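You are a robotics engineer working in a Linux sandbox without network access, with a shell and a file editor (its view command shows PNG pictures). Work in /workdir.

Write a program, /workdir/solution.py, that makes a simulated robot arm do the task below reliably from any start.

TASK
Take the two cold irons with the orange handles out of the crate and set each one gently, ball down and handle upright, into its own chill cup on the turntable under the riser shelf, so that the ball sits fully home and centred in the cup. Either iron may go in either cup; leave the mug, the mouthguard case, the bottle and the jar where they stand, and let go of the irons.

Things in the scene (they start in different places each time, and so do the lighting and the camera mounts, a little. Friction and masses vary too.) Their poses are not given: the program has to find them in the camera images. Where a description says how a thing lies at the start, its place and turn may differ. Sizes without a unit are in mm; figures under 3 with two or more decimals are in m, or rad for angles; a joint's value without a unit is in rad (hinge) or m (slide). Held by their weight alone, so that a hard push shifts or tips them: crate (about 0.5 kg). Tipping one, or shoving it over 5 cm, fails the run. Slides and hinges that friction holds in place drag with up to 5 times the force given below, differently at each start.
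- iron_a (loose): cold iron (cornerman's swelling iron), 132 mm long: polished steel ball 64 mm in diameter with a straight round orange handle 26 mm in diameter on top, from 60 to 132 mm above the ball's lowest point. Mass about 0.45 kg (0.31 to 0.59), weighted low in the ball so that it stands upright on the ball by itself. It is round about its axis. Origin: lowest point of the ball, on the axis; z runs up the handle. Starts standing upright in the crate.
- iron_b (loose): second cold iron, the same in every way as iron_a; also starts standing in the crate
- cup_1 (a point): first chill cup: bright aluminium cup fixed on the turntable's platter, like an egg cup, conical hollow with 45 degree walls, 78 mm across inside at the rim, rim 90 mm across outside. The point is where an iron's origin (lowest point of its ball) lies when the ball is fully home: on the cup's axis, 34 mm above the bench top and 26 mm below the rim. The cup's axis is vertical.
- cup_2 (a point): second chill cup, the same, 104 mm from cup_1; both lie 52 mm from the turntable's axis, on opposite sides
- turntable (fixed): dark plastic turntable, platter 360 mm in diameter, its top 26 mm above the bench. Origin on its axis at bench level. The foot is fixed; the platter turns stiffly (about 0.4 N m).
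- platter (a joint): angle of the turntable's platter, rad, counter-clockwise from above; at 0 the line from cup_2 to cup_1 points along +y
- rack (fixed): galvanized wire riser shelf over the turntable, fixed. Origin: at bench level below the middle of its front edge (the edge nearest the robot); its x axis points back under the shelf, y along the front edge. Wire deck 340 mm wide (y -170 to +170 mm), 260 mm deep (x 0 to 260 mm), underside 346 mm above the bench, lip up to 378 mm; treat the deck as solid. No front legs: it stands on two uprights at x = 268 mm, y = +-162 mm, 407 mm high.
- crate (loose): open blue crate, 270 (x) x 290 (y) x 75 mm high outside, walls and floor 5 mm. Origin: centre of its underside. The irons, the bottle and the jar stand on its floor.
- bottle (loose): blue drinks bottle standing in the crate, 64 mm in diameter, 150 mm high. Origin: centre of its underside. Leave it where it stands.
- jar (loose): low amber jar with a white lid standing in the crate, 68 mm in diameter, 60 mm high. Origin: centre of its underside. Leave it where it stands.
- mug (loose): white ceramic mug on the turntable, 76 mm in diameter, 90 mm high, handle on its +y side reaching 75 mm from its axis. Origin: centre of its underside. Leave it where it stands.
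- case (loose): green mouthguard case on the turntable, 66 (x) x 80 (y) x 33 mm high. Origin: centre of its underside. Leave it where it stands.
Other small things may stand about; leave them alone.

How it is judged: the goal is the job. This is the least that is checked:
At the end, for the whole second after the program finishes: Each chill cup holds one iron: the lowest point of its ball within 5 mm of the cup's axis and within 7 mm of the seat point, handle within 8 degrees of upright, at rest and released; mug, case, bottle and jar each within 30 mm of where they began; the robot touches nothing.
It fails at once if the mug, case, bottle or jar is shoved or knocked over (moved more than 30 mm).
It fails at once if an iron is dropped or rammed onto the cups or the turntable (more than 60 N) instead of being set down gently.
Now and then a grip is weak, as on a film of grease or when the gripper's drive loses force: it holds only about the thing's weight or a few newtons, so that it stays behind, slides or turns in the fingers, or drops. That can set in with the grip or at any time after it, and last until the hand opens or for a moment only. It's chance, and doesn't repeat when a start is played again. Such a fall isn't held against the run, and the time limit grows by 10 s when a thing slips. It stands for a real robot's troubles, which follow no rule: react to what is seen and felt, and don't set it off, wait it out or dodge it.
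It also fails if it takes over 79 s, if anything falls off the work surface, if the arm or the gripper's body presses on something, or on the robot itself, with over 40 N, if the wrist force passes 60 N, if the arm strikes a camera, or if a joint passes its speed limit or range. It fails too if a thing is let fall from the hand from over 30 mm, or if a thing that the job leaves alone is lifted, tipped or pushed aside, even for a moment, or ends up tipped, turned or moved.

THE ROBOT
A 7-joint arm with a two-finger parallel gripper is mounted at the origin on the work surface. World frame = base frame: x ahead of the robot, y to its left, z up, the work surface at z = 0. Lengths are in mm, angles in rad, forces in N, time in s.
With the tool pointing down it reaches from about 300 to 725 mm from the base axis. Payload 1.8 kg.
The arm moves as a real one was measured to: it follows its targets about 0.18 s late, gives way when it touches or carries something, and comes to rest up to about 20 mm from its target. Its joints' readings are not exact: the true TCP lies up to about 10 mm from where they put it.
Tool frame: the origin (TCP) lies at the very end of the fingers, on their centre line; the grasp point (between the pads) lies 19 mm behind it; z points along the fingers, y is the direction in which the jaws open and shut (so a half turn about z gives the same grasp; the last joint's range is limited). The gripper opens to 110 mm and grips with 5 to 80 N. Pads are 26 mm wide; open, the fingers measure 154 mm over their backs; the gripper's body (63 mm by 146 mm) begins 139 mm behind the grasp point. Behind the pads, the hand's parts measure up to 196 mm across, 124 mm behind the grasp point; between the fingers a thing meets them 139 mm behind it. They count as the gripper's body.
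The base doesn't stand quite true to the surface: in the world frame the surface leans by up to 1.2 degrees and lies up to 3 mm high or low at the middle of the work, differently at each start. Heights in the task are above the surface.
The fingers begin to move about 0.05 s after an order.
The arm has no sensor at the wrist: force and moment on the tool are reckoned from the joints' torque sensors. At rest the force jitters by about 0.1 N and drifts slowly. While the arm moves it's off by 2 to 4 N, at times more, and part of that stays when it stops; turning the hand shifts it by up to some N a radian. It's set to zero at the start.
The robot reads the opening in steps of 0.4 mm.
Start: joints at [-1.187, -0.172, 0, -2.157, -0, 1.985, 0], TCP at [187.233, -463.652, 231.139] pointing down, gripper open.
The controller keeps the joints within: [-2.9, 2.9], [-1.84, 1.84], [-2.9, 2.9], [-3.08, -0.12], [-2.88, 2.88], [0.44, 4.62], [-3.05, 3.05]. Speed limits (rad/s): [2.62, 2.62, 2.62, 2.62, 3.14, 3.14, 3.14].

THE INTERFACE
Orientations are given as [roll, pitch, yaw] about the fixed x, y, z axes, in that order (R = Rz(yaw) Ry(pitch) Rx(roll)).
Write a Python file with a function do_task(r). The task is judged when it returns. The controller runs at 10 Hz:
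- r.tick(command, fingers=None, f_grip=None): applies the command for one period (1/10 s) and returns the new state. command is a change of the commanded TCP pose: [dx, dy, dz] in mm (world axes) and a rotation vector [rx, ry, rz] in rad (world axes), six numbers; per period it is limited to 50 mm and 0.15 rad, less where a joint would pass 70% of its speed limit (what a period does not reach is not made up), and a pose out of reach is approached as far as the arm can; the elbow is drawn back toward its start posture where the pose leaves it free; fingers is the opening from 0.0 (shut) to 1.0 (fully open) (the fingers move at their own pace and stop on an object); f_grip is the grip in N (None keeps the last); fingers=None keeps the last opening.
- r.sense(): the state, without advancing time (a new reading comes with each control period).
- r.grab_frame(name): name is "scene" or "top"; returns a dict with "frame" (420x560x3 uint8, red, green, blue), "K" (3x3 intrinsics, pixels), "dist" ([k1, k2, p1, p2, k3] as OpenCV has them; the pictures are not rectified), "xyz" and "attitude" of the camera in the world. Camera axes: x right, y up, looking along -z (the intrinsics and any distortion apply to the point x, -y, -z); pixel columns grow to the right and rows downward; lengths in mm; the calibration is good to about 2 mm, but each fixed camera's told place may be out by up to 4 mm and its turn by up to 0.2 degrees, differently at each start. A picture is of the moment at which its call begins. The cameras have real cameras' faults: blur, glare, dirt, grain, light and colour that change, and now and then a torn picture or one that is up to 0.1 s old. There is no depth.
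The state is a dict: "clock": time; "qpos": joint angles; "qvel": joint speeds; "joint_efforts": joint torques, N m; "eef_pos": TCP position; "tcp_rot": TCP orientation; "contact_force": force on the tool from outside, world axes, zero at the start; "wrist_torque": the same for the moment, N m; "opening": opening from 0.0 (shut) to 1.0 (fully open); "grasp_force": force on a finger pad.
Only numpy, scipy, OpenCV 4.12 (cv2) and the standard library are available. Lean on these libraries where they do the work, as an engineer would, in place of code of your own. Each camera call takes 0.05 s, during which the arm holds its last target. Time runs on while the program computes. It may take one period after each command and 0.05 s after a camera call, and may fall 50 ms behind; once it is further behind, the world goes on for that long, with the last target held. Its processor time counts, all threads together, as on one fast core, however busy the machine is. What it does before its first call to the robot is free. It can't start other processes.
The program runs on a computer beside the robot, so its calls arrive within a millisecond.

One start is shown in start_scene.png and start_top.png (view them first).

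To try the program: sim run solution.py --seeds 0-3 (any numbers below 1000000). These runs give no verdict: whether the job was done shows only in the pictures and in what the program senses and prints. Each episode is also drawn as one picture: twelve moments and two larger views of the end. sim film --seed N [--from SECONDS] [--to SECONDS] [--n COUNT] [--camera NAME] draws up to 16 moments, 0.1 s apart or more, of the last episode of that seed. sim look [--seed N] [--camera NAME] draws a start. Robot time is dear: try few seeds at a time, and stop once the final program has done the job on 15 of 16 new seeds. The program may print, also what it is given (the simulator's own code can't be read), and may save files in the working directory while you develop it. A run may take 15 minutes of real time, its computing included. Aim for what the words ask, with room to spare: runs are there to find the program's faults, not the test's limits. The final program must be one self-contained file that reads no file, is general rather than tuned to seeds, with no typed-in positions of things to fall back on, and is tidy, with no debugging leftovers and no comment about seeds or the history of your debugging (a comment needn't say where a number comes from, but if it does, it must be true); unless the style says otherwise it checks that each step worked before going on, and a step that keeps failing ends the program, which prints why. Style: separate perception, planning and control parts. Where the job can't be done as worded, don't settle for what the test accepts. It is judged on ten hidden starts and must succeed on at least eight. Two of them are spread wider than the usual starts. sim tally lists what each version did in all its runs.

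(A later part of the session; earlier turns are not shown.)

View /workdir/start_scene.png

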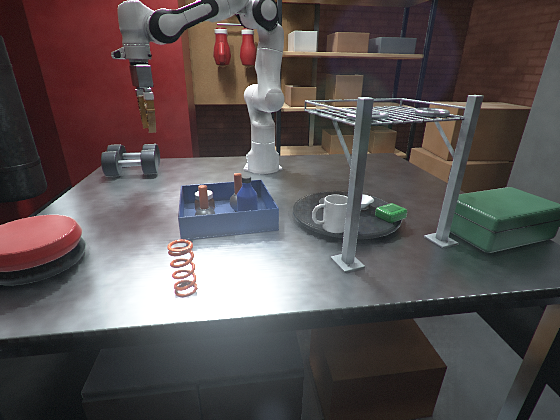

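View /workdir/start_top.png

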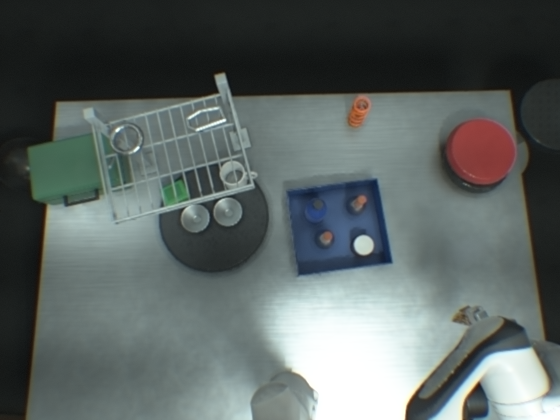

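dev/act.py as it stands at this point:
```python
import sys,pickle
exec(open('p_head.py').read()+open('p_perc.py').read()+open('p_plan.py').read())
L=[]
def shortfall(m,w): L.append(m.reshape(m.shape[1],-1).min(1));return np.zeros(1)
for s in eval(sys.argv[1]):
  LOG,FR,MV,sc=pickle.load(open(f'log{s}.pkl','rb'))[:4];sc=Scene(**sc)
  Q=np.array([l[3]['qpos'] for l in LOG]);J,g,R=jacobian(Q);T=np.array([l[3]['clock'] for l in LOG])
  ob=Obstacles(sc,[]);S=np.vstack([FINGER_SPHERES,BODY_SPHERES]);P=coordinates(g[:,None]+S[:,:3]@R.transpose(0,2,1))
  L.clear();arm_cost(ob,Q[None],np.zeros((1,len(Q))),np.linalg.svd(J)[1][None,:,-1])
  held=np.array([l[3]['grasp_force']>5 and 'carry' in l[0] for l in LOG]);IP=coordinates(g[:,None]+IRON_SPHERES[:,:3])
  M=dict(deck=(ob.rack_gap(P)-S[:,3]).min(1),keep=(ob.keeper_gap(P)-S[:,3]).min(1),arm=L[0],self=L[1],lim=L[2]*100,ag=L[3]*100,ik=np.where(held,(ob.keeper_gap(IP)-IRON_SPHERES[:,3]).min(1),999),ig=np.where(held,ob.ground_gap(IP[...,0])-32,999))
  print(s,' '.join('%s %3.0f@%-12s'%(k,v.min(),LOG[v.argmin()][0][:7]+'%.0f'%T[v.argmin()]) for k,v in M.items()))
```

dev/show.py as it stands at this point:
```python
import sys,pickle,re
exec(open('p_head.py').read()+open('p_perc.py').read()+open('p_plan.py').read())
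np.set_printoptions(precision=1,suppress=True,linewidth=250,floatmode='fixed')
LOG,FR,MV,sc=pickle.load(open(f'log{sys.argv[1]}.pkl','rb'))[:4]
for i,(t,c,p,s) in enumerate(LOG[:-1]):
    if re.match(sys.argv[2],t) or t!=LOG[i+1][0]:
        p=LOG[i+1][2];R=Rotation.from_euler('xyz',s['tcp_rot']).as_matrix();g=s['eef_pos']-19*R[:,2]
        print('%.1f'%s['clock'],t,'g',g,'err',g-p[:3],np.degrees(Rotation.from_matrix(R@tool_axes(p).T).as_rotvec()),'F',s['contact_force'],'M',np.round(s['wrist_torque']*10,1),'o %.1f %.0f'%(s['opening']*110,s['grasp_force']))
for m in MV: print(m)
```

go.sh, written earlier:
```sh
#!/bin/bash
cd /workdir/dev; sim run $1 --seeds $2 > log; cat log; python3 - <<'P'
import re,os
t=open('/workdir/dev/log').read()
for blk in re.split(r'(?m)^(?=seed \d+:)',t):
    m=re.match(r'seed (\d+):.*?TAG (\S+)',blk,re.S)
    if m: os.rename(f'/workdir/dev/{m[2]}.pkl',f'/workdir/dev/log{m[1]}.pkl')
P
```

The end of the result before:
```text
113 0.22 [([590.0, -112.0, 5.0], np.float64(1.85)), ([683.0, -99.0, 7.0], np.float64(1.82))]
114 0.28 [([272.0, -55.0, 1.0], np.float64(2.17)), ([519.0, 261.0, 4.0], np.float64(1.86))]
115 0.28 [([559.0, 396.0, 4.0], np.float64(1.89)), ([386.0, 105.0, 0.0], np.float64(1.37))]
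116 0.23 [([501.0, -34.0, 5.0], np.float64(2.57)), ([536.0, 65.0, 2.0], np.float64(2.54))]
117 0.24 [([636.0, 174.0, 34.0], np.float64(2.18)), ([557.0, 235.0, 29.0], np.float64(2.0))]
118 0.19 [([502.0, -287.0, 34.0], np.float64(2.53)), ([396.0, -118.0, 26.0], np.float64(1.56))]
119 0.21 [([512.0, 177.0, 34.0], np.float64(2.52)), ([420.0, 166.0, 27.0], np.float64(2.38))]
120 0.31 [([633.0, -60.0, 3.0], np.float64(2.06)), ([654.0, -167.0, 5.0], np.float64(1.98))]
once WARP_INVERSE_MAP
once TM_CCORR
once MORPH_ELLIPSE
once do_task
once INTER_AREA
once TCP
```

```bash
cd /workdir; sim run solution.py --seeds 200-207
```

```text
seed 200: ran (44.53 s, 1.03 s of it while the program computed)
  peaks (forces smoothed over 0.04 s; joint_speed as a share of its limit): {'wrist_N': 10.84, 'joint_speed': 0.33}
  printed:
    both irons stand in the cups, seen to lean 2.0 and 3.0 degrees
seed 201: ran (46.85 s, 1.05 s of it while the program computed)
  peaks (forces smoothed over 0.04 s; joint_speed as a share of its limit): {'wrist_N': 8.91, 'joint_speed': 0.37}
  printed:
    both irons stand in the cups, seen to lean 0.4 and 0.7 degrees
seed 202: ran (50.15 s, 3.65 s of it while the program computed)
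  peaks (forces smoothed over 0.04 s; joint_speed as a share of its limit): {'wrist_N': 13.3, 'joint_speed': 0.43}
  printed:
    both irons stand in the cups, seen to lean 3.2 and 2.9 degrees
seed 203: ran (51.96 s, 3.76 s of it while the program computed)
  peaks (forces smoothed over 0.04 s; joint_speed as a share of its limit): {'wrist_N': 21.22, 'joint_speed': 0.6}
  printed:
    both irons stand in the cups, seen to lean 4.1 and 2.2 degrees
seed 204: ran (45.63 s, 1.43 s of it while the program computed)
  peaks (forces smoothed over 0.04 s; joint_speed as a share of its limit): {'wrist_N': 8.04, 'joint_speed': 0.37}
  printed:
    both irons stand in the cups, seen to lean 1.4 and 2.4 degrees
seed 205: ran (46.88 s, 1.38 s of it while the program computed)
  peaks (forces smoothed over 0.04 s; joint_speed as a share of its limit): {'wrist_N': 9.01, 'joint_speed': 0.46}
  printed:
    both irons stand in the cups, seen to lean 2.0 and 1.7 degrees
seed 206: ran (47.37 s, 2.27 s of it while the program computed)
  peaks (forces smoothed over 0.04 s; joint_speed as a share of its limit): {'wrist_N': 6.53, 'joint_speed': 0.45}
  printed:
    both irons stand in the cups, seen to lean 1.6 and 1.2 degrees
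seed 207: ran (46.82 s, 1.12 s of it while the program computed)
  peaks (forces smoothed over 0.04 s; joint_speed as a share of its limit): {'wrist_N': 10.29, 'joint_speed': 0.36}
  printed:
    both irons stand in the cups, seen to lean 0.8 and 1.5 degrees
seed 200 drawn, picture: /workdir/pics/film_71_200.png
seed 201 drawn, picture: /workdir/pics/film_71_201.png
seed 202 drawn, picture: /workdir/pics/film_71_202.png
seed 203 drawn, picture: /workdir/pics/film_71_203.png
seed 204 drawn, picture: /workdir/pics/film_71_204.png
seed 205 drawn, picture: /workdir/pics/film_71_205.png
seed 206 drawn, picture: /workdir/pics/film_71_206.png
seed 207 drawn, picture: /workdir/pics/film_71_207.png
8 run
```

```bash
cd /workdir; sim tally | tail -12; cd dev; ./go.sh exp.py 203 | grep -v TAG; python3 act.py '[203]'; python3 - <<'P'
import pickle,numpy as np
L=pickle.load(open('log203.pkl','rb'))[0]
F=np.array([l[3]['contact_force'] for l in L]);n=np.linalg.norm(F,axis=1)
for i in sorted(np.argsort(-n)[:10]): print(L[i][0],round(L[i][3]['clock'],1),F[i].round(1),np.round(L[i][3]['qpos'],2))
P
```

View /workdir/pics/film_71_203.png

```text
version 5, exp.py: 1 runs, on seeds 5; peak wrist force 8 N, highest fall 0 mm, largest shift of a thing to be left alone 0 mm
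version 6, exp.py: 1 runs, on seeds 4; peak wrist force 9 N, highest fall 0 mm, largest shift of a thing to be left alone 0 mm
version 7, exp.py: 3 runs, on seeds 6-8; peak wrist force 10 N, highest fall 0 mm, largest shift of a thing to be left alone 0 mm
version 8, exp.py: 8 runs, on seeds 100-107; peak wrist force 9 N, highest fall 0 mm, largest shift of a thing to be left alone 0 mm
version 9, exp.py: 8 runs, on seeds 103-110; peak wrist force 11 N, highest fall 0 mm, largest shift of a thing to be left alone 0 mm
version 10, exp.py: 4 runs, on seeds 109-112; peak wrist force 10 N, highest fall 0 mm, largest shift of a thing to be left alone 0 mm
version 11, exp.py: 1 runs, on seeds 113; peak wrist force 7 N, highest fall 0 mm, largest shift of a thing to be left alone 0 mm
version 12, exp.py: 3 runs, on seeds 114-116; peak wrist force 10 N, highest fall 93 mm, largest shift of a thing to be left alone 10 mm
version 13, exp.py: 1 runs, on seeds 114; peak wrist force 11 N, highest fall 93 mm, largest shift of a thing to be left alone 0 mm
version 14, exp.py: 3 runs, on seeds 117-119; peak wrist force 9 N, highest fall 58 mm, largest shift of a thing to be left alone 0 mm
version 15, exp.py: 1 runs, on seeds 120; peak wrist force 7 N, highest fall 0 mm, largest shift of a thing to be left alone 0 mm
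version 16, solution.py as it stands: 8 runs, on seeds 200-207; peak wrist force 21 N, highest fall 0 mm, largest shift of a thing to be left alone 0 mm
seed 203: ran (52.21 s, 3.81 s of it while the program computed)
  peaks (forces smoothed over 0.04 s; joint_speed as a share of its limit): {'wrist_N': 22.81, 'joint_speed': 0.6}
  printed:
    0.5 move T50 sw 36 -48 cost 13.0 (2.4 1.5 1.1 4.4) [457. -94.   1.] [488. 252.]
       offset [-2.2  2.3  2.3]
       offset [-4.1  5.6  0.5]
       stir -0.4 at [10.3 -2.3 -2.2]
    23.2 move T35 sw 72 -48 cost 17.9 (0.3 0.3 11.8 1.9) [564. -14.   0.] [441. 345.]
       offset [-1.1  0.7  4. ]
       offset [-6.3 -0.7 -1.4]
       stir 0.3 at [16.   2.3 -8. ]
       50.8 stock [([441.0, 345.0, 34.0], [3.2, 2.2], 2.42, True), ([488.0, 252.0, 34.0], [1.4, 2.2], 1.94, True)]
    both irons stand in the cups, seen to lean 3.9 and 2.6 degrees
seed 203 drawn, picture: /workdir/dev/pics/film_72_203.png
1 run
203 deck  44@1carry13     keep   9@1seat.r22    arm  31@1carry13     self  61@2pick27      lim   5@2pick27      ag   3@2pick26      ik  17@2carry34     ig  15@1carry16    
2seat.lower 43.7 [-4.7 -1.9 10.7] [-0.72 -0.56  1.6  -2.52 -0.02  2.84  1.15]
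2seat.lower 43.8 [-4.9 -2.7 11.5] [-0.72 -0.56  1.6  -2.52 -0.03  2.84  1.16]
2seat.lower 43.9 [-5.  -3.8 12. ] [-0.73 -0.55  1.6  -2.52 -0.03  2.84  1.16]
2seat.stir 44.0 [-4.7 -3.7  9.6] [-0.73 -0.55  1.6  -2.52 -0.04  2.84  1.17]
2seat.stir 44.1 [-4.  -3.9  8. ] [-0.73 -0.55  1.59 -2.52 -0.05  2.84  1.17]
2seat.stir 45.1 [-7.4 -3.2 18.6] [-0.74 -0.5   1.58 -2.51 -0.13  2.84  1.22]
2seat.release 45.2 [-9.5 -4.5 20.7] [-0.74 -0.5   1.59 -2.51 -0.13  2.84  1.22]
2seat.release 45.3 [-5.8 -2.3 15. ] [-0.74 -0.5   1.59 -2.51 -0.13  2.83  1.22]
2seat.release 45.4 [-4.7 -2.4 13.4] [-0.74 -0.5   1.59 -2.51 -0.14  2.83  1.22]
2seat.release 45.5 [-1.9 -2.1 11.1] [-0.74 -0.5   1.59 -2.5  -0.14  2.83  1.22]
```

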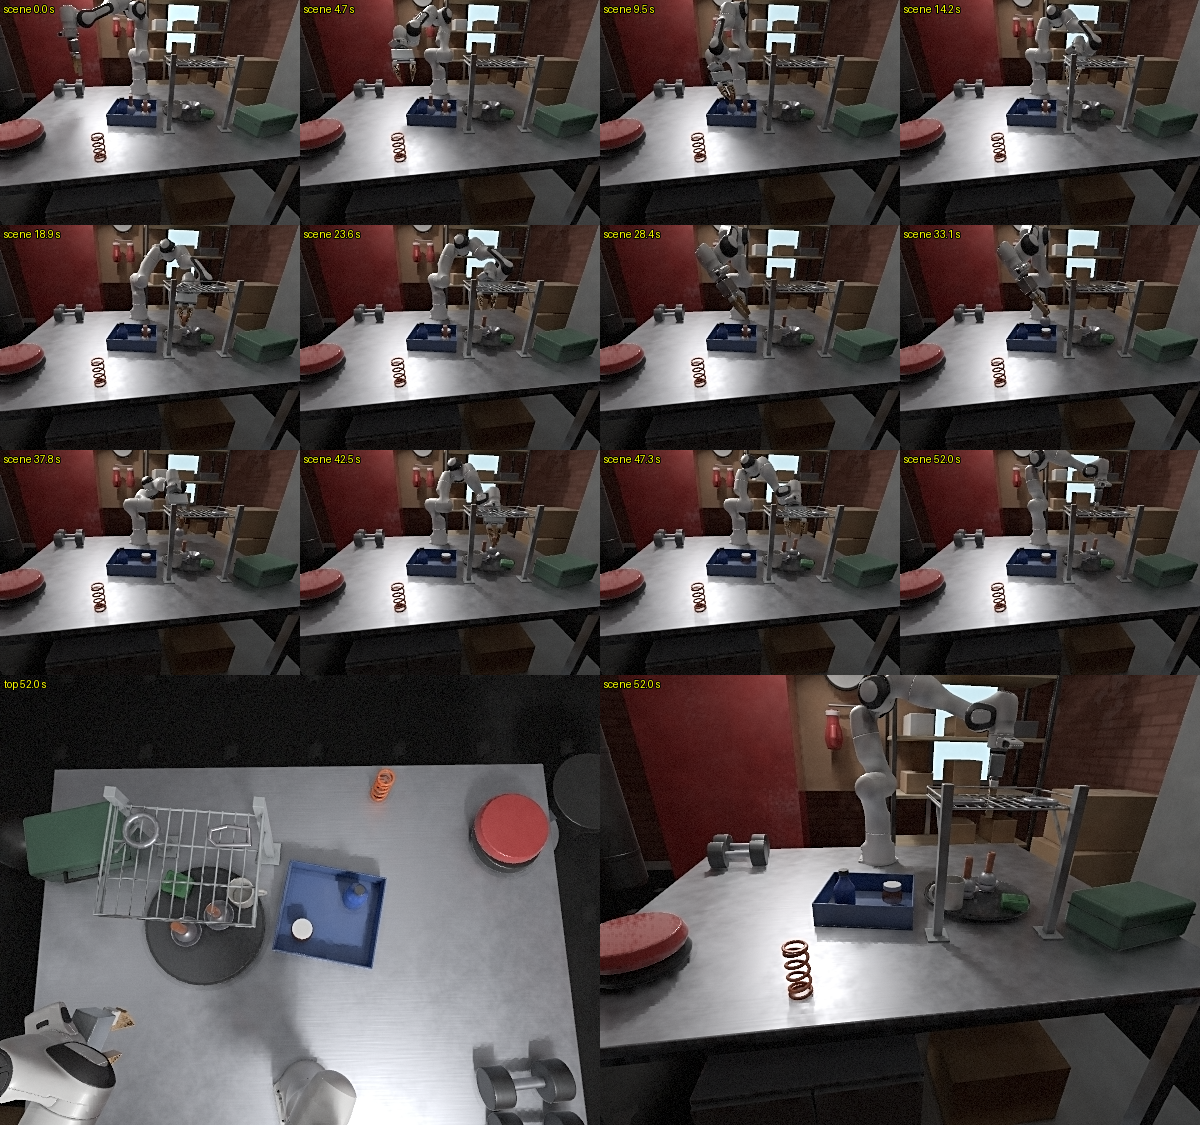

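```bash
cd /workdir/dev; python3 show.py 203 '^2seat' | awk '$1>39.5 && $1<46.6' | cut -c1-200; python3 - <<'P'
import pickle,numpy as np
L=pickle.load(open('log203.pkl','rb'))[0]
for l in L[200::8]: print(l[0],round(l[3]['clock'],1),np.round(l[3]['qpos'],2))
P
```

```text
40.3 2carry g [429.7 357.0 181.4] err [-0.0 -1.4  1.0] [-0.4 -0.3  0.1] F [ 0.5 -0.1 -3.3] M [ 7.1 19.9  0.6] o 22.4 80
40.4 2seat g [431.7 360.1 180.1] err [-0.8  3.7  2.6] [-0.5 -0.4 -0.4] F [ 1.0  0.3 -4.1] M [ 5.2 20.3 -0.4] o 22.4 80
40.5 2seat g [433.8 360.7 180.1] err [-2.5  7.0  6.4] [-0.5 -0.6 -0.5] F [ 0.5 -0.1 -3.7] M [ 4.7 19.6 -0.3] o 22.4 80
40.6 2seat g [436.8 360.0 179.5] err [-3.3  9.0  9.7] [-0.5 -0.7 -0.6] F [ 0.5 -0.2 -3.3] M [ 4.9 19.9 -0.5] o 22.4 80
40.7 2seat g [440.9 358.7 177.7] err [-2.9 10.4 11.7] [-0.4 -0.7 -0.5] F [ 0.5 -0.1 -2.0] M [ 6.4 20.6 -0.5] o 22.4 80
40.8 2seat g [445.5 356.4 174.8] err [-1.5 10.5 12.2] [-0.4 -0.7 -0.5] F [ 0.2  0.1 -3.3] M [ 4.8 18.8  0.2] o 22.4 80
40.9 2seat g [449.8 353.0 171.0] err [2.4 7.3 8.7] [-0.3 -0.6 -0.5] F [-0.4 -0.3 -2.6] M [ 5.8 18.0  1.0] o 22.4 80
41.0 2seat.settle g [452.4 349.5 167.5] err [5.1 3.8 5.1] [-0.3 -0.3 -0.5] F [ 1.1  0.5 -3.8] M [ 3.1 19.1 -1.4] o 22.4 80
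41.1 2seat.settle g [452.8 347.6 165.0] err [5.5 1.9 2.6] [-0.2 -0.1 -0.5] F [ 0.4 -0.0 -2.9] M [ 3.3 18.0 -0.7] o 22.4 80
41.2 2seat.settle g [452.3 347.2 163.0] err [5.0 1.5 0.6] [-0.1  0.1 -0.4] F [-0.2  0.5 -3.8] M [ 3.3 18.8 -0.5] o 22.4 80
41.3 2seat.settle g [452.0 347.1 161.6] err [ 4.7  1.4 -0.8] [-0.0  0.2 -0.3] F [-0.0  0.7 -4.0] M [ 2.4 18.2 -0.7] o 22.4 80
41.4 2seat.settle g [451.5 347.2 160.4] err [ 4.2  1.5 -2.0] [ 0.0  0.2 -0.2] F [-0.1  0.9 -3.7] M [ 2.4 17.9 -0.4] o 22.4 80
41.5 2seat g [450.5 347.6 159.3] err [ 3.2  1.9 -3.1] [ 0.0  0.2 -0.1] F [ 0.7  0.2 -2.9] M [ 4.5 19.8 -0.9] o 22.4 80
41.6 2seat g [449.3 348.0 158.5] err [ 2.0  2.3 -3.9] [-0.0  0.2 -0.0] F [ 0.8 -0.3 -3.1] M [ 5.3 20.4 -0.9] o 22.4 80
41.7 2seat g [448.7 348.2 158.4] err [ 1.4  2.4 -4.0] [-0.1  0.2  0.0] F [ 0.6 -0.7 -2.7] M [ 6.0 20.1 -0.5] o 22.4 80
41.8 2seat.lower g [448.6 348.1 158.7] err [ 1.3  2.4 -1.2] [-0.1  0.1  0.0] F [ 0.8 -0.7 -2.8] M [ 5.6 20.1 -0.8] o 22.4 80
41.9 2seat.lower g [448.8 348.1 158.4] err [1.5 2.4 1.0] [-0.1  0.1  0.0] F [ 0.8 -0.6 -2.5] M [ 5.4 19.3 -0.5] o 22.4 80
42.0 2seat.lower g [448.7 347.6 157.2] err [1.3 1.9 2.3] [-0.0  0.0  0.0] F [ 0.9 -0.3 -3.4] M [ 5.0 19.9 -1.0] o 22.4 80
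42.1 2seat.lower g [448.4 346.7 155.5] err [1.1 0.9 3.1] [-0.0  0.0  0.0] F [ 0.1 -0.5 -2.7] M [ 5.6 19.2  0.0] o 22.4 80
42.2 2seat.lower g [448.0 345.6 153.7] err [ 0.7 -0.2  3.8] [ 0.0  0.0 -0.0] F [ 0.3 -0.6 -2.2] M [ 6.0 19.7 -0.1] o 22.4 80
42.3 2seat.lower g [447.5 344.7 151.9] err [ 0.2 -1.1  4.6] [ 0.0  0.0 -0.0] F [ 1.9 -0.5 -2.8] M [ 5.0 21.2 -2.1] o 22.4 80
42.4 2seat.lower g [446.7 344.3 150.0] err [-0.6 -1.5  5.1] [ 0.1  0.0 -0.0] F [ 1.7 -0.3 -3.1] M [ 4.3 20.5 -1.9] o 22.4 80
42.5 2seat.lower g [445.7 344.6 147.6] err [-1.6 -1.2  5.2] [0.1 0.1 0.0] F [ 1.5 -0.2 -3.3] M [ 4.2 20.7 -1.9] o 22.4 80
42.6 2seat.lower g [445.0 345.0 144.9] err [-2.3 -0.7  5.1] [0.1 0.1 0.1] F [ 1.8  0.4 -3.2] M [ 4.0 21.9 -2.8] o 22.4 80
42.7 2seat.lower g [444.9 345.2 142.3] err [-2.4 -0.5  4.9] [0.1 0.0 0.1] F [ 1.0  0.7 -3.4] M [ 3.1 20.3 -1.8] o 22.4 80
42.8 2seat.lower g [445.4 345.4 140.0] err [-1.9 -0.4  5.1] [ 0.1 -0.0  0.1] F [ 2.5  0.2 -2.9] M [ 4.1 19.1 -2.4] o 22.4 80
42.9 2seat.lower g [446.7 345.8 138.5] err [-0.6  0.0  6.1] [ 0.1 -0.2  0.1] F [ 1.4  0.1 -2.7] M [ 4.4 17.0 -0.6] o 22.4 80
43.0 2seat.lower g [448.1 346.0 137.0] err [0.8 0.2 7.1] [ 0.1 -0.4  0.1] F [ 1.1  0.6 -2.0] M [ 4.7 15.1  0.3] o 22.4 80
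43.1 2seat.lower g [449.4 346.2 135.5] err [2.1 0.5 8.1] [ 0.2 -0.6  0.2] F [ 1.4 -0.5 -1.6] M [ 6.2 13.6  1.0] o 22.4 80
43.2 2seat.lower g [450.6 346.5 134.1] err [3.2 0.8 9.2] [ 0.2 -0.8  0.2] F [ 2.5 -0.1 -0.5] M [ 6.9 13.4  0.4] o 22.4 80
43.3 2seat.lower g [451.7 346.8 132.8] err [ 4.3  1.0 10.4] [ 0.2 -0.9  0.2] F [ 2.0 -0.3 -0.2] M [ 6.6 10.4  1.4] o 22.4 80
43.4 2seat.lower g [452.7 347.1 131.6] err [ 5.4  1.7 11.7] [ 0.3 -1.1  0.2] F [2.1 0.1 0.5] M [7.4 8.8 2.0] o 22.4 80
43.5 2seat.lower g [453.6 347.5 130.4] err [ 6.3  2.4 13.0] [ 0.3 -1.3  0.3] F [2.3 0.6 1.2] M [7.5 6.7 2.7] o 22.4 80
43.6 2seat.lower g [454.7 348.0 129.4] err [ 7.4  2.9 14.5] [ 0.4 -1.4  0.4] F [-1.4 -1.0  7.2] M [4.3 5.2 1.5] o 22.4 80
43.7 2seat.lower g [455.2 348.2 129.3] err [ 8.2  3.1 14.1] [ 0.3 -1.5  0.4] F [-4.7 -1.9 10.7] M [-1.9  7.9 -2.1] o 22.4 80
43.8 2seat.lower g [455.3 348.4 129.3] err [ 8.9  3.3 12.2] [ 0.2 -1.5  0.5] F [-4.9 -2.7 11.5] M [-3.3  8.1 -3.4] o 22.4 80
43.9 2seat.lower g [455.3 348.7 129.3] err [ 9.6  3.7 10.0] [ 0.2 -1.5  0.6] F [-5.0 -3.8 12.0] M [-6.8  7.5 -5.2] o 22.4 80
44.0 2seat.stir g [455.4 348.7 129.4] err [7.1 2.5 7.6] [ 0.2 -1.5  0.7] F [-4.7 -3.7  9.6] M [-5.8  9.8 -4.6] o 22.4 80
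44.1 2seat.stir g [455.4 348.8 129.4] err [8.7 0.7 6.3] [ 0.2 -1.4  0.7] F [-4.0 -3.9  8.0] M [-5.8 10.9 -4.8] o 22.4 80
44.2 2seat.stir g [455.3 348.8 129.5] err [12.3  1.2  5.7] [ 0.2 -1.2  0.7] F [-1.6 -3.7  5.0] M [-3.2  8.5 -3.0] o 22.4 80
44.3 2seat.stir g [455.2 348.6 129.5] err [15.8  3.1  6.5] [ 0.2 -1.0  0.6] F [ 0.2 -2.7  2.5] M [-0.6  6.7 -1.0] o 22.4 80
44.4 2seat.stir g [455.0 348.4 129.7] err [18.4  6.1  8.4] [ 0.4 -0.9  0.4] F [ 2.1 -2.5 -0.6] M [ 2.3  6.9 -0.0] o 22.4 80
44.5 2seat.stir g [454.4 348.2 130.1] err [19.0 10.0 11.3] [ 0.5 -0.8  0.3] F [ 2.5 -2.4 -1.5] M [4.2 4.2 2.1] o 22.4 80
44.6 2seat.stir g [453.7 347.4 130.4] err [18.1 13.3 14.2] [ 0.6 -0.8  0.2] F [ 3.4 -1.3 -1.0] M [8.8 0.7 4.6] o 22.4 80
44.7 2seat.stir g [453.3 346.6 130.7] err [15.9 15.4 17.0] [ 0.7 -0.7  0.1] F [3.8 0.4 0.1] M [12.7 -1.1  6.5] o 22.4 80
44.8 2seat.stir g [453.3 346.3 130.7] err [12.9 15.8 19.4] [ 0.8 -0.7  0.0] F [4.8 1.2 0.8] M [13.4 -2.7  6.6] o 22.4 80
44.9 2seat.stir g [453.8 346.0 130.5] err [ 9.9 14.4 21.8] [ 0.8 -0.7  0.0] F [2.6 2.2 2.5] M [15.9 -1.2  8.2] o 22.4 80
45.0 2seat.stir g [454.9 346.0 129.7] err [10.2 10.8 22.8] [ 0.9 -0.6  0.1] F [1.8 2.6 5.5] M [14.9 -2.2  7.9] o 22.4 80
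45.1 2seat.stir g [457.0 347.4 129.0] err [14.6  8.7 22.5] [ 0.9 -0.6  0.3] F [-7.4 -3.2 18.6] M [-8.3  5.6 -6.0] o 22.4 80
45.2 2seat.release g [457.9 347.7 128.9] err [15.8  9.1 20.0] [ 0.6 -0.6  0.5] F [-9.5 -4.5 20.7] M [-13.5   6.2  -8.3] o 22.4 80
45.3 2seat.release g [457.5 347.9 129.0] err [15.9 10.0 17.6] [ 0.4 -0.6  0.5] F [-5.8 -2.3 15.0] M [-7.0  5.6 -4.8] o 22.4 80
45.4 2seat.release g [457.4 347.9 129.0] err [16.3  9.9 15.1] [ 0.4 -0.5  0.5] F [-4.7 -2.4 13.4] M [-4.5  5.1 -3.5] o 22.4 80
45.5 2seat.release g [457.2 348.0 129.0] err [16.6 10.0 12.6] [ 0.3 -0.5  0.5] F [-1.9 -2.1 11.1] M [-1.3  4.6 -2.7] o 22.4 80
45.6 2seat.release g [457.0 347.9 129.1] err [16.3  9.8 10.2] [ 0.3 -0.4  0.4] F [ 0.2 -1.2  7.7] M [ 2.9  5.9 -0.9] o 22.4 80
45.7 2seat.release g [456.7 347.7 129.2] err [15.3  9.2  7.8] [ 0.3 -0.3  0.3] F [ 2.0 -0.5  4.0] M [7.0 5.2 1.4] o 22.4 80
45.8 2seat.release g [456.4 347.5 129.4] err [14.2  8.8  6.9] [ 0.4 -0.1  0.2] F [3.5 0.3 1.4] M [9.3 5.3 2.6] o 22.4 80
45.9 2seat.release g [456.4 347.3 129.6] err [13.2  8.5  7.0] [0.4 0.0 0.2] F [3.8 0.1 0.3] M [9.6 5.1 2.9] o 22.4 80
46.0 2seat.release g [456.3 347.3 129.7] err [12.3  8.5  7.7] [0.4 0.2 0.1] F [4.8 0.1 0.6] M [8.9 4.7 2.0] o 22.4 80
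46.1 2seat.release g [456.2 347.3 129.8] err [11.0  8.5  8.2] [0.4 0.3 0.1] F [4.8 0.1 1.2] M [8.5 3.6 1.7] o 22.4 80
46.2 2seat.release g [456.2 347.3 129.8] err [9.7 8.4 8.3] [0.4 0.3 0.1] F [4.4 0.4 0.8] M [10.6  6.3  2.1] o 22.4 80
46.3 2seat.release g [456.4 347.2 129.8] err [8.7 8.2 8.6] [0.4 0.3 0.1] F [3.7 0.9 0.5] M [11.3  8.1  2.4] o 22.4 80
46.4 2seat.release.set_jaw g [456.3 346.7 129.4] err [8.6 7.7 8.2] [0.3 0.4 0.0] F [ 1.1 -0.1  1.2] M [ 5.7 14.0 -0.1] o 31.5 0
46.5 2seat.release.set_jaw g [454.7 344.2 127.3] err [7.0 5.2 6.1] [-0.0  0.8 -0.2] F [ 0.6  0.0 -0.2] M [ 3.0 14.2 -0.9] o 59.9 0
2pick 24.8 [-1.09 -0.46  2.16 -2.12  2.42  3.95 -1.12]
2pick 25.6 [-0.14 -0.42  1.33 -2.68  1.98  3.76 -0.81]
2pick 26.4 [-0.1  -0.9   0.84 -3.02  1.74  2.89 -1.13]
2pick 27.2 [-0.32 -0.74  0.38 -2.93  1.24  2.47 -1.56]
2pick 28.0 [-0.38 -0.21  0.13 -2.43  0.82  2.21 -1.81]
2pick.settle 28.8 [-0.39  0.06  0.07 -2.08  0.69  2.03 -1.91]
2pick 29.6 [-0.39  0.07  0.07 -2.16  0.71  2.08 -1.97]
2pick.settle 30.4 [-0.37  0.2   0.08 -2.21  0.8   2.25 -2.1 ]
2pick.set_jaw 31.2 [-0.37  0.2   0.09 -2.21  0.81  2.26 -2.1 ]
2pick 32.0 [-0.37  0.2   0.09 -2.21  0.81  2.26 -2.1 ]
2pick 32.8 [-0.38  0.01  0.07 -2.15  0.72  2.08 -1.94]
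2carry 33.9 [-0.38 -0.    0.04 -2.15  0.7   2.04 -1.91]
2carry 34.7 [-0.45 -0.17 -0.08 -2.38  0.68  2.04 -2.  ]
2carry 35.5 [-0.5  -0.59 -0.05 -2.69  0.65  2.03 -1.83]
2carry 36.3 [-0.42 -1.39  0.19 -2.84  0.7   1.76 -1.06]
2carry 37.1 [-0.29 -1.6   0.72 -2.86  0.95  1.9  -0.42]
2carry.settle 37.9 [-0.27 -1.33  1.04 -2.77  1.05  2.23 -0.1 ]
2carry 39.1 [-0.2  -1.08  1.05 -2.75  0.85  2.46  0.13]
2carry 39.9 [-0.41 -0.87  1.32 -2.56  0.61  2.58  0.56]
2seat 40.7 [-0.58 -0.79  1.48 -2.45  0.44  2.62  0.81]
2seat 41.5 [-0.63 -0.67  1.51 -2.48  0.29  2.71  0.89]
2seat.lower 42.3 [-0.62 -0.6   1.5  -2.51  0.15  2.75  1.  ]
2seat.lower 43.1 [-0.68 -0.57  1.56 -2.52  0.04  2.81  1.1 ]
2seat.lower 43.9 [-0.73 -0.55  1.6  -2.52 -0.03  2.84  1.16]
2seat.stir 44.7 [-0.71 -0.52  1.57 -2.52 -0.09  2.83  1.2 ]
2seat.release 45.5 [-0.74 -0.5   1.59 -2.5  -0.14  2.83  1.22]
2seat.release 46.3 [-0.74 -0.47  1.58 -2.5  -0.17  2.81  1.24]
2seat 47.1 [-0.73 -0.45  1.57 -2.5  -0.19  2.78  1.25]
2inspect 47.9 [-0.26 -0.45  1.17 -2.51 -0.19  2.6   1.25]
2inspect 48.7 [ 0.33 -0.53  0.62 -2.64 -0.04  2.47  0.89]
2inspect 49.5 [ 0.83 -0.71  0.22 -2.62  0.09  2.09  0.28]
2inspect 50.3 [ 0.97 -0.28  0.16 -2.25  0.07  1.97 -0.03]
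```

```bash
cd /workdir; sim run solution.py --seeds 208-215 | grep -v printed; sim tally | tail -3; python3 - <<'P'
import cv2,glob,numpy as np
def last(s): return sorted(glob.glob(f'/workdir/pics/film_*_{s}.png'))[-1]
for k,seeds in enumerate((range(200,208),range(208,216))):
    T=[]
    for s in seeds:
        im=cv2.imread(last(s))[675:,600:][130:310,130:490].copy();im=cv2.resize(im,None,fx=2,fy=2,interpolation=cv2.INTER_CUBIC);cv2.putText(im,str(s),(5,25),0,0.8,(0,255,255),2);T.append(im)
    cv2.imwrite(f'/workdir/dev/end{k}.png',np.vstack([np.hstack(T[i:i+2]) for i in range(0,8,2)]))
P
```

```text
seed 208: ran (45.55 s, 1.05 s of it while the program computed)
  peaks (forces smoothed over 0.04 s; joint_speed as a share of its limit): {'wrist_N': 7.03, 'joint_speed': 0.38}
    both irons stand in the cups, seen to lean 1.1 and 3.4 degrees
seed 209: ran (49.59 s, 1.09 s of it while the program computed)
  peaks (forces smoothed over 0.04 s; joint_speed as a share of its limit): {'wrist_N': 13.67, 'joint_speed': 0.33}
    both irons stand in the cups, seen to lean 5.3 and 1.1 degrees
seed 210: ran (52.14 s, 3.64 s of it while the program computed)
  peaks (forces smoothed over 0.04 s; joint_speed as a share of its limit): {'wrist_N': 9.45, 'joint_speed': 0.37}
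    both irons stand in the cups, seen to lean 1.0 and 4.5 degrees
seed 211: ran (44.8 s, 2.2 s of it while the program computed)
  peaks (forces smoothed over 0.04 s; joint_speed as a share of its limit): {'wrist_N': 6.26, 'joint_speed': 0.5}
    both irons stand in the cups, seen to lean 2.1 and 2.0 degrees
seed 212: ran (46.03 s, 1.13 s of it while the program computed)
  peaks (forces smoothed over 0.04 s; joint_speed as a share of its limit): {'wrist_N': 15.76, 'joint_speed': 0.45}
    both irons stand in the cups, seen to lean 0.5 and 3.2 degrees
seed 213: ran (47.73 s, 2.43 s of it while the program computed)
  peaks (forces smoothed over 0.04 s; joint_speed as a share of its limit): {'wrist_N': 16.57, 'joint_speed': 0.43}
    both irons stand in the cups, seen to lean 3.3 and 2.6 degrees
seed 214: ran (45.96 s, 1.16 s of it while the program computed)
  peaks (forces smoothed over 0.04 s; joint_speed as a share of its limit): {'wrist_N': 7.85, 'joint_speed': 0.35}
    both irons stand in the cups, seen to lean 1.7 and 1.8 degrees
seed 215: ran (67.26 s, 1.76 s of it while the program computed)
  peaks (forces smoothed over 0.04 s; joint_speed as a share of its limit): {'wrist_N': 9.15, 'joint_speed': 0.46}
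    both irons stand in the cups, seen to lean 2.5 and 0.9 degrees
seed 208 drawn, picture: /workdir/pics/film_80_208.png
seed 209 drawn, picture: /workdir/pics/film_80_209.png
seed 210 drawn, picture: /workdir/pics/film_80_210.png
seed 211 drawn, picture: /workdir/pics/film_80_211.png
seed 212 drawn, picture: /workdir/pics/film_80_212.png
seed 213 drawn, picture: /workdir/pics/film_80_213.png
seed 214 drawn, picture: /workdir/pics/film_80_214.png
seed 215 drawn, picture: /workdir/pics/film_80_215.png
8 run
version 15, exp.py: 1 runs, on seeds 120; peak wrist force 7 N, highest fall 0 mm, largest shift of a thing to be left alone 0 mm
version 16, solution.py as it stands: 16 runs, on seeds 200-215; peak wrist force 21 N, highest fall 0 mm, largest shift of a thing to be left alone 0 mm
version 17, exp.py: 1 runs, on seeds 203; peak wrist force 23 N, highest fall 0 mm, largest shift of a thing to be left alone 0 mm
```

View /workdir/dev/end0.png

View /workdir/dev/end1.png

View /workdir/pics/film_80_215.png

```bash
cd /workdir; sim tally; grep -n -i -E 'seed|debug|open\(|pickle|TODO' solution.py; wc -l solution.py; head -12 solution.py
```

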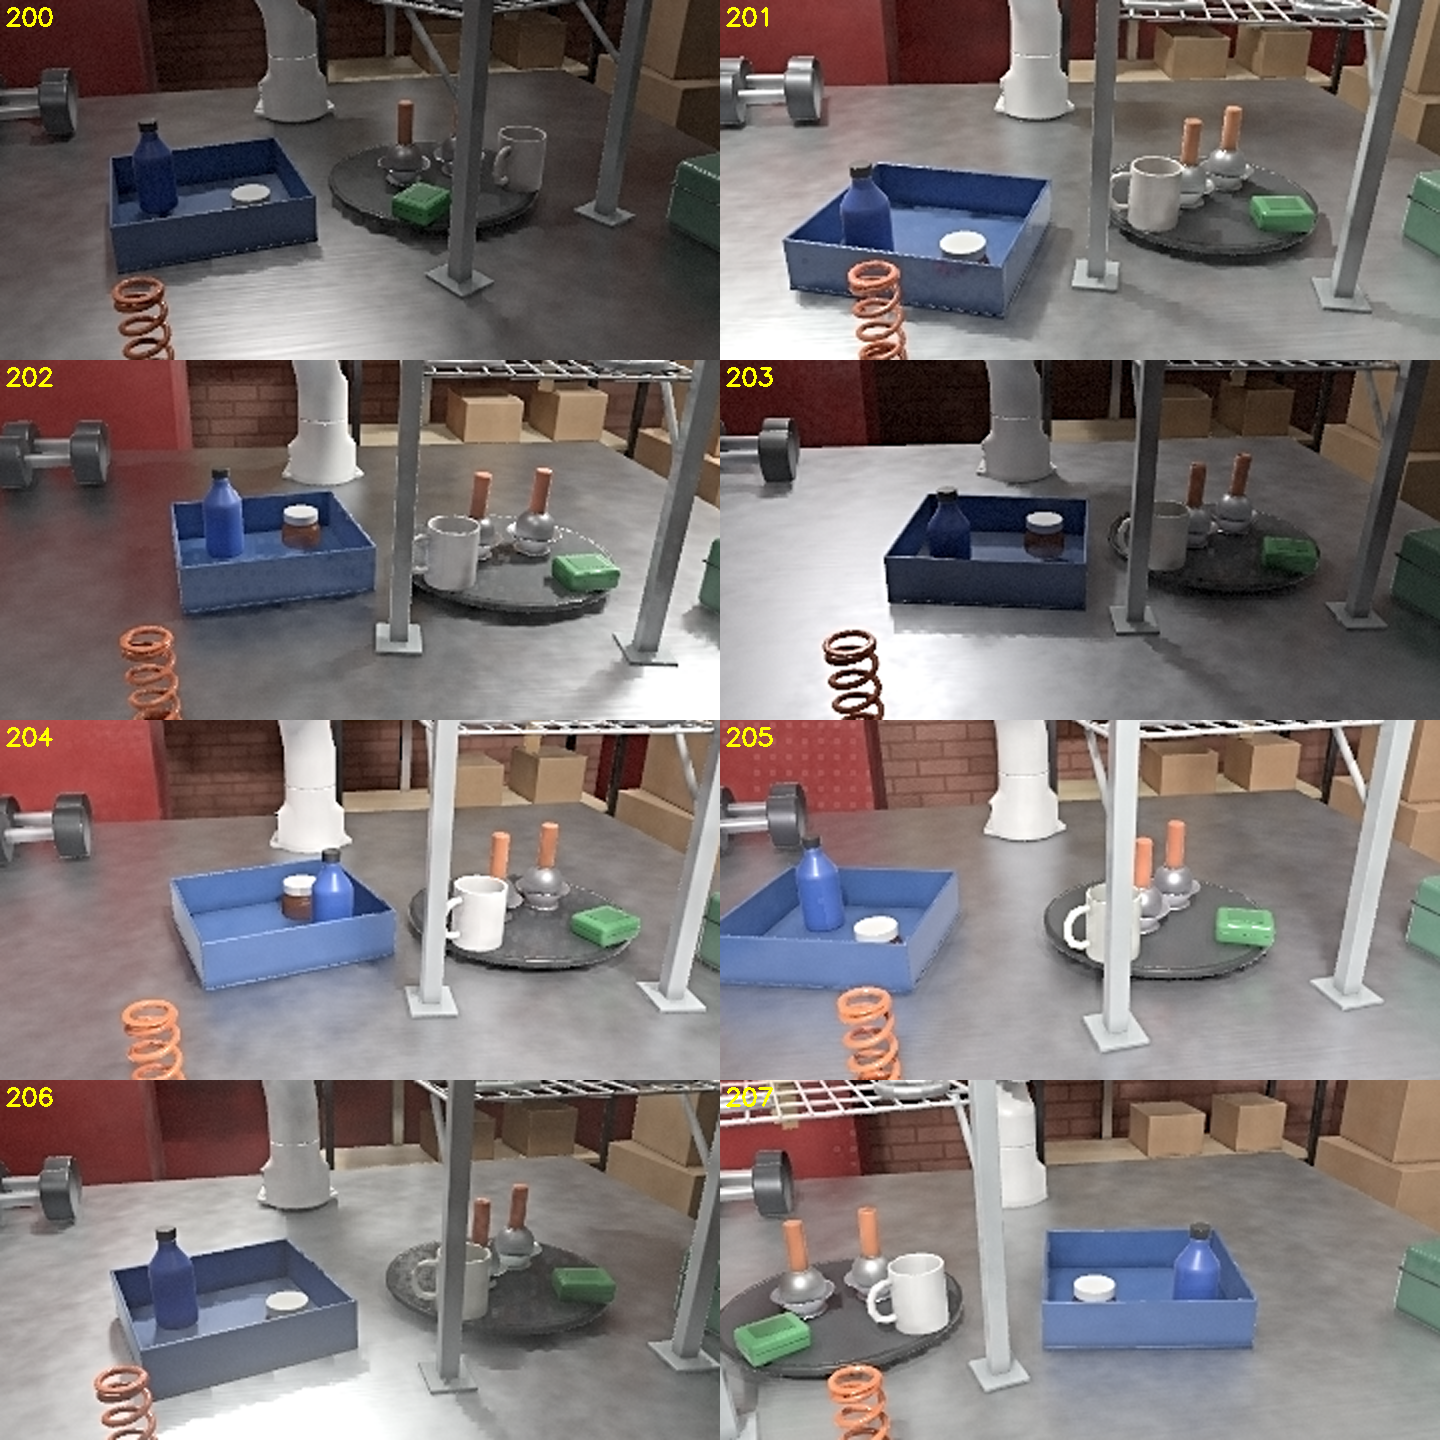

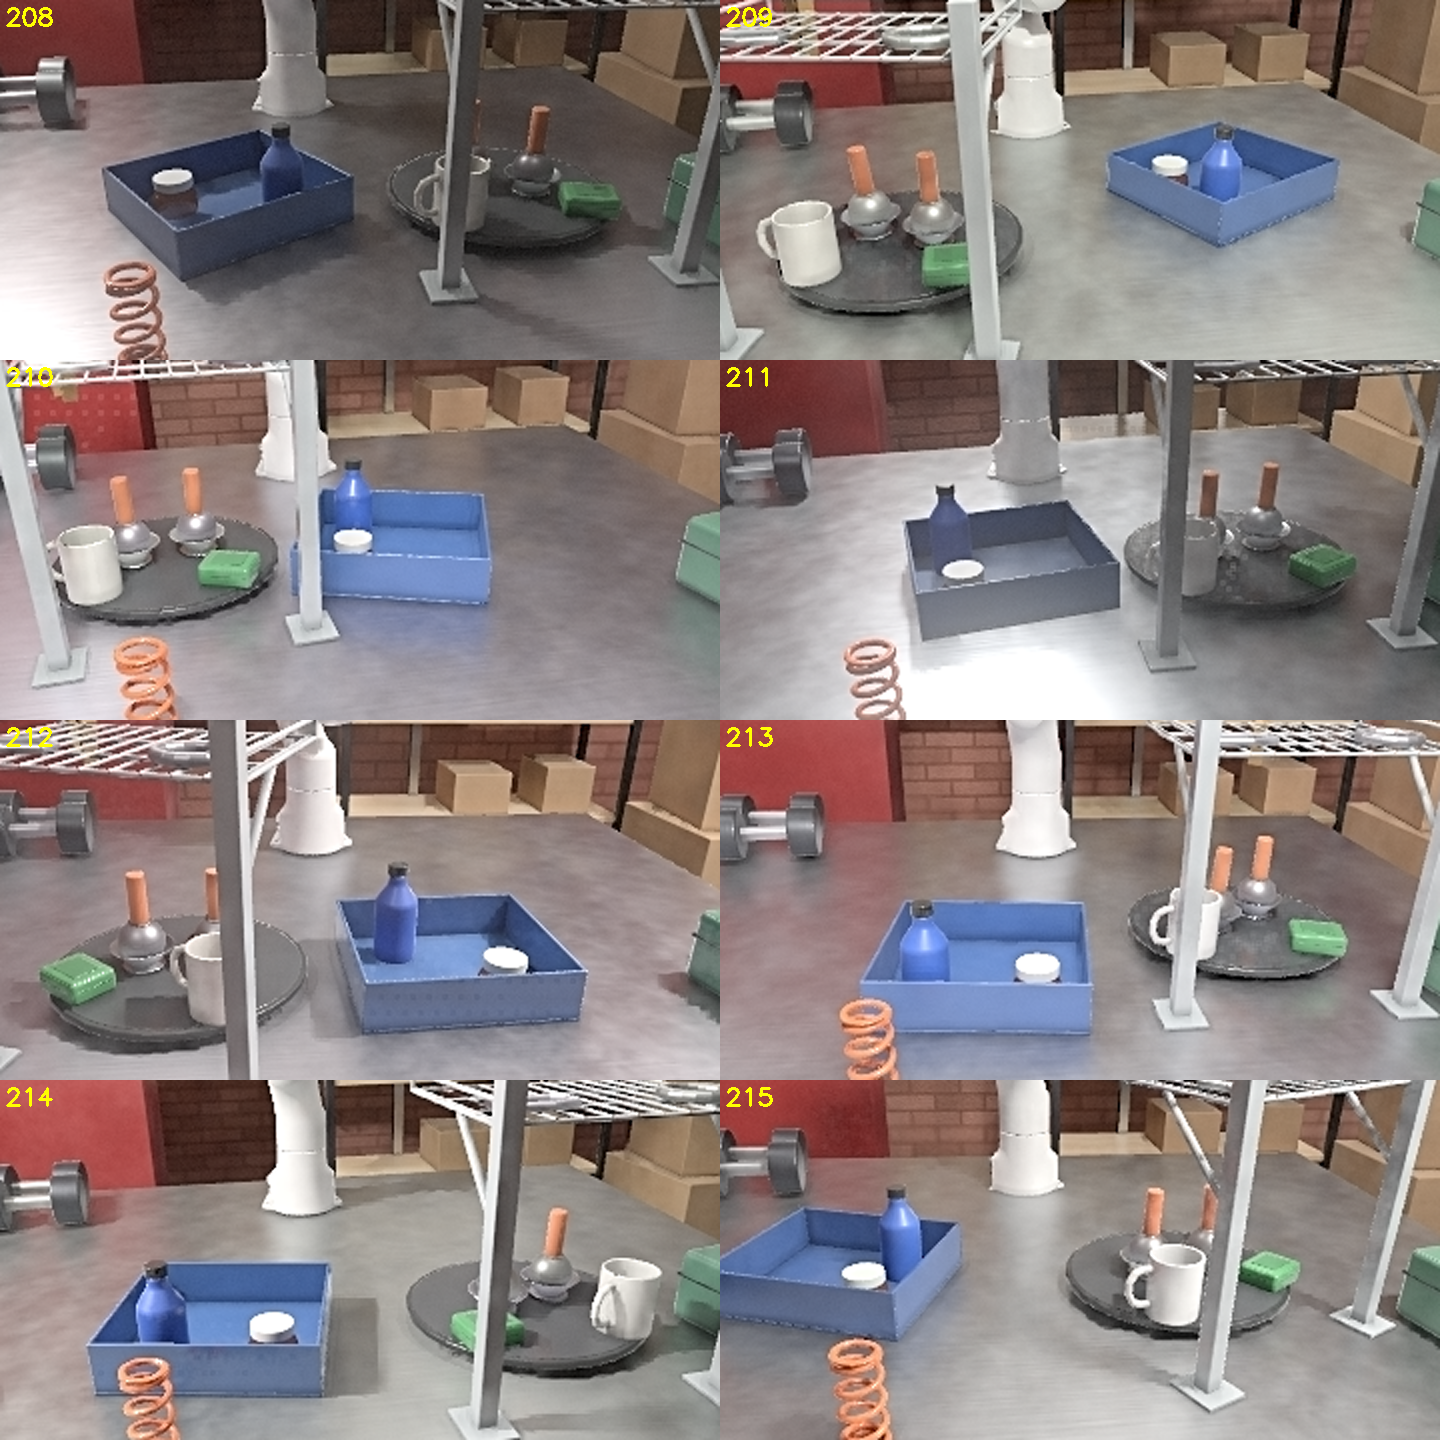

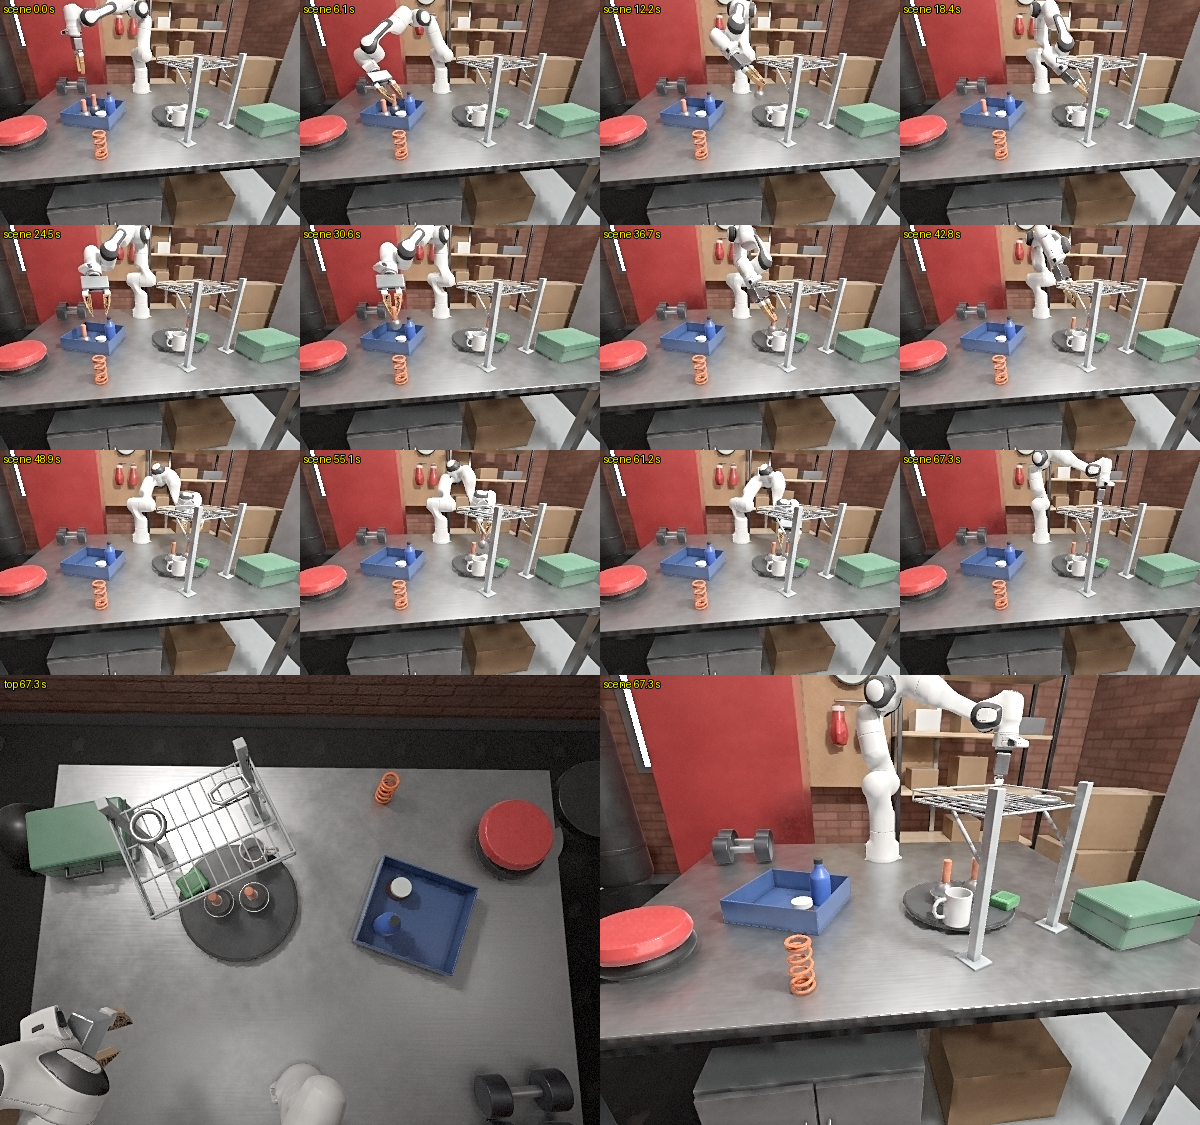

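```text
versions 1-5: 30 runs
version 6, exp.py: 1 runs, on seeds 4; peak wrist force 9 N, highest fall 0 mm, largest shift of a thing to be left alone 0 mm
version 7, exp.py: 3 runs, on seeds 6-8; peak wrist force 10 N, highest fall 0 mm, largest shift of a thing to be left alone 0 mm
version 8, exp.py: 8 runs, on seeds 100-107; peak wrist force 9 N, highest fall 0 mm, largest shift of a thing to be left alone 0 mm
version 9, exp.py: 8 runs, on seeds 103-110; peak wrist force 11 N, highest fall 0 mm, largest shift of a thing to be left alone 0 mm
version 10, exp.py: 4 runs, on seeds 109-112; peak wrist force 10 N, highest fall 0 mm, largest shift of a thing to be left alone 0 mm
version 11, exp.py: 1 runs, on seeds 113; peak wrist force 7 N, highest fall 0 mm, largest shift of a thing to be left alone 0 mm
version 12, exp.py: 3 runs, on seeds 114-116; peak wrist force 10 N, highest fall 93 mm, largest shift of a thing to be left alone 10 mm
version 13, exp.py: 1 runs, on seeds 114; peak wrist force 11 N, highest fall 93 mm, largest shift of a thing to be left alone 0 mm
version 14, exp.py: 3 runs, on seeds 117-119; peak wrist force 9 N, highest fall 58 mm, largest shift of a thing to be left alone 0 mm
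version 15, exp.py: 1 runs, on seeds 120; peak wrist force 7 N, highest fall 0 mm, largest shift of a thing to be left alone 0 mm
version 16, solution.py as it stands: 16 runs, on seeds 200-215; peak wrist force 21 N, highest fall 0 mm, largest shift of a thing to be left alone 0 mm
version 17, exp.py: 1 runs, on seeds 203; peak wrist force 23 N, highest fall 0 mm, largest shift of a thing to be left alone 0 mm
1303 solution.py
"""Sets the two cold irons from the crate into the chill cups under the shelf.

The shelf keeps a vertical hand away from the cups, so each iron is gripped with
the hand tilted, carried upright at that same tilt, and seated by feel.

Parts: perception (View, find_*), planning (arm model, plan_*), control (Arm,
Setdown, Job). Lengths in mm, angles in rad, forces in N, world frame throughout.
"""
from dataclasses import dataclass, field, replace

import cv2
import numpy as np
```

```bash
cd /workdir; python3 - <<'P'
import cv2,glob,numpy as np
T=[]
for s in (200,208,214):
    im=cv2.imread(sorted(glob.glob(f'/workdir/pics/film_*_{s}.png'))[-1])[675:,:600][120:330,110:330];im=cv2.convertScaleAbs(cv2.resize(im,None,fx=2.4,fy=2.4,interpolation=cv2.INTER_CUBIC),alpha=1.5);cv2.putText(im,str(s),(5,25),0,0.8,(0,255,255),2);T.append(im)
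cv2.imwrite('dev/a.png',np.hstack(T))
P
```

View /workdir/dev/a.png

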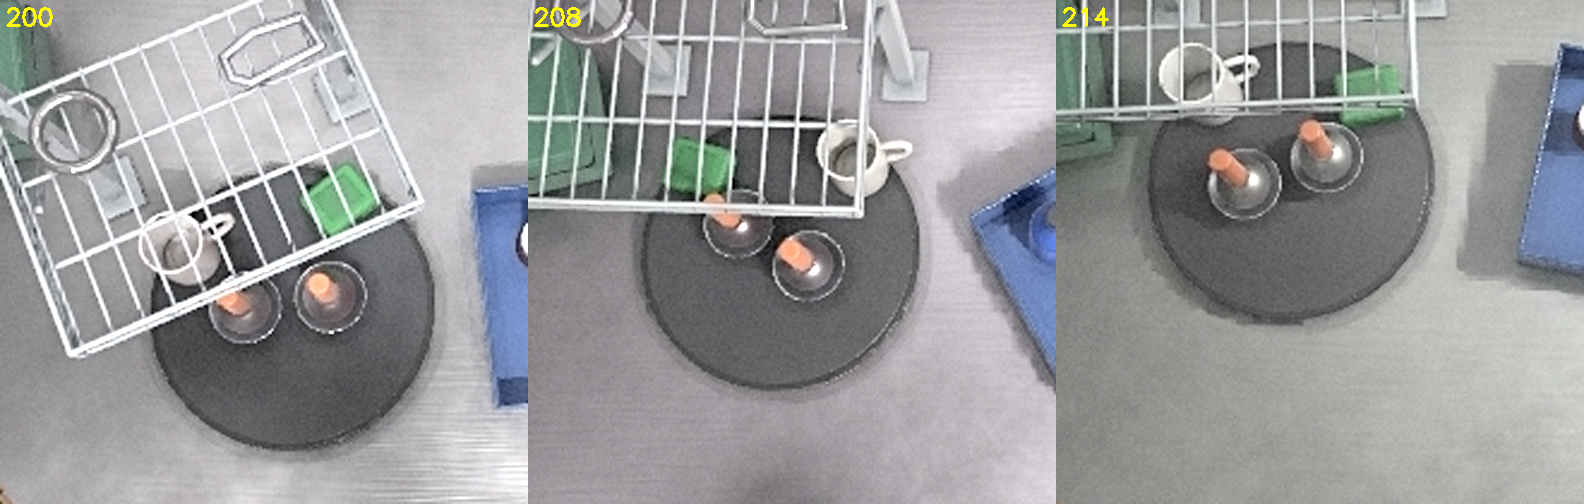

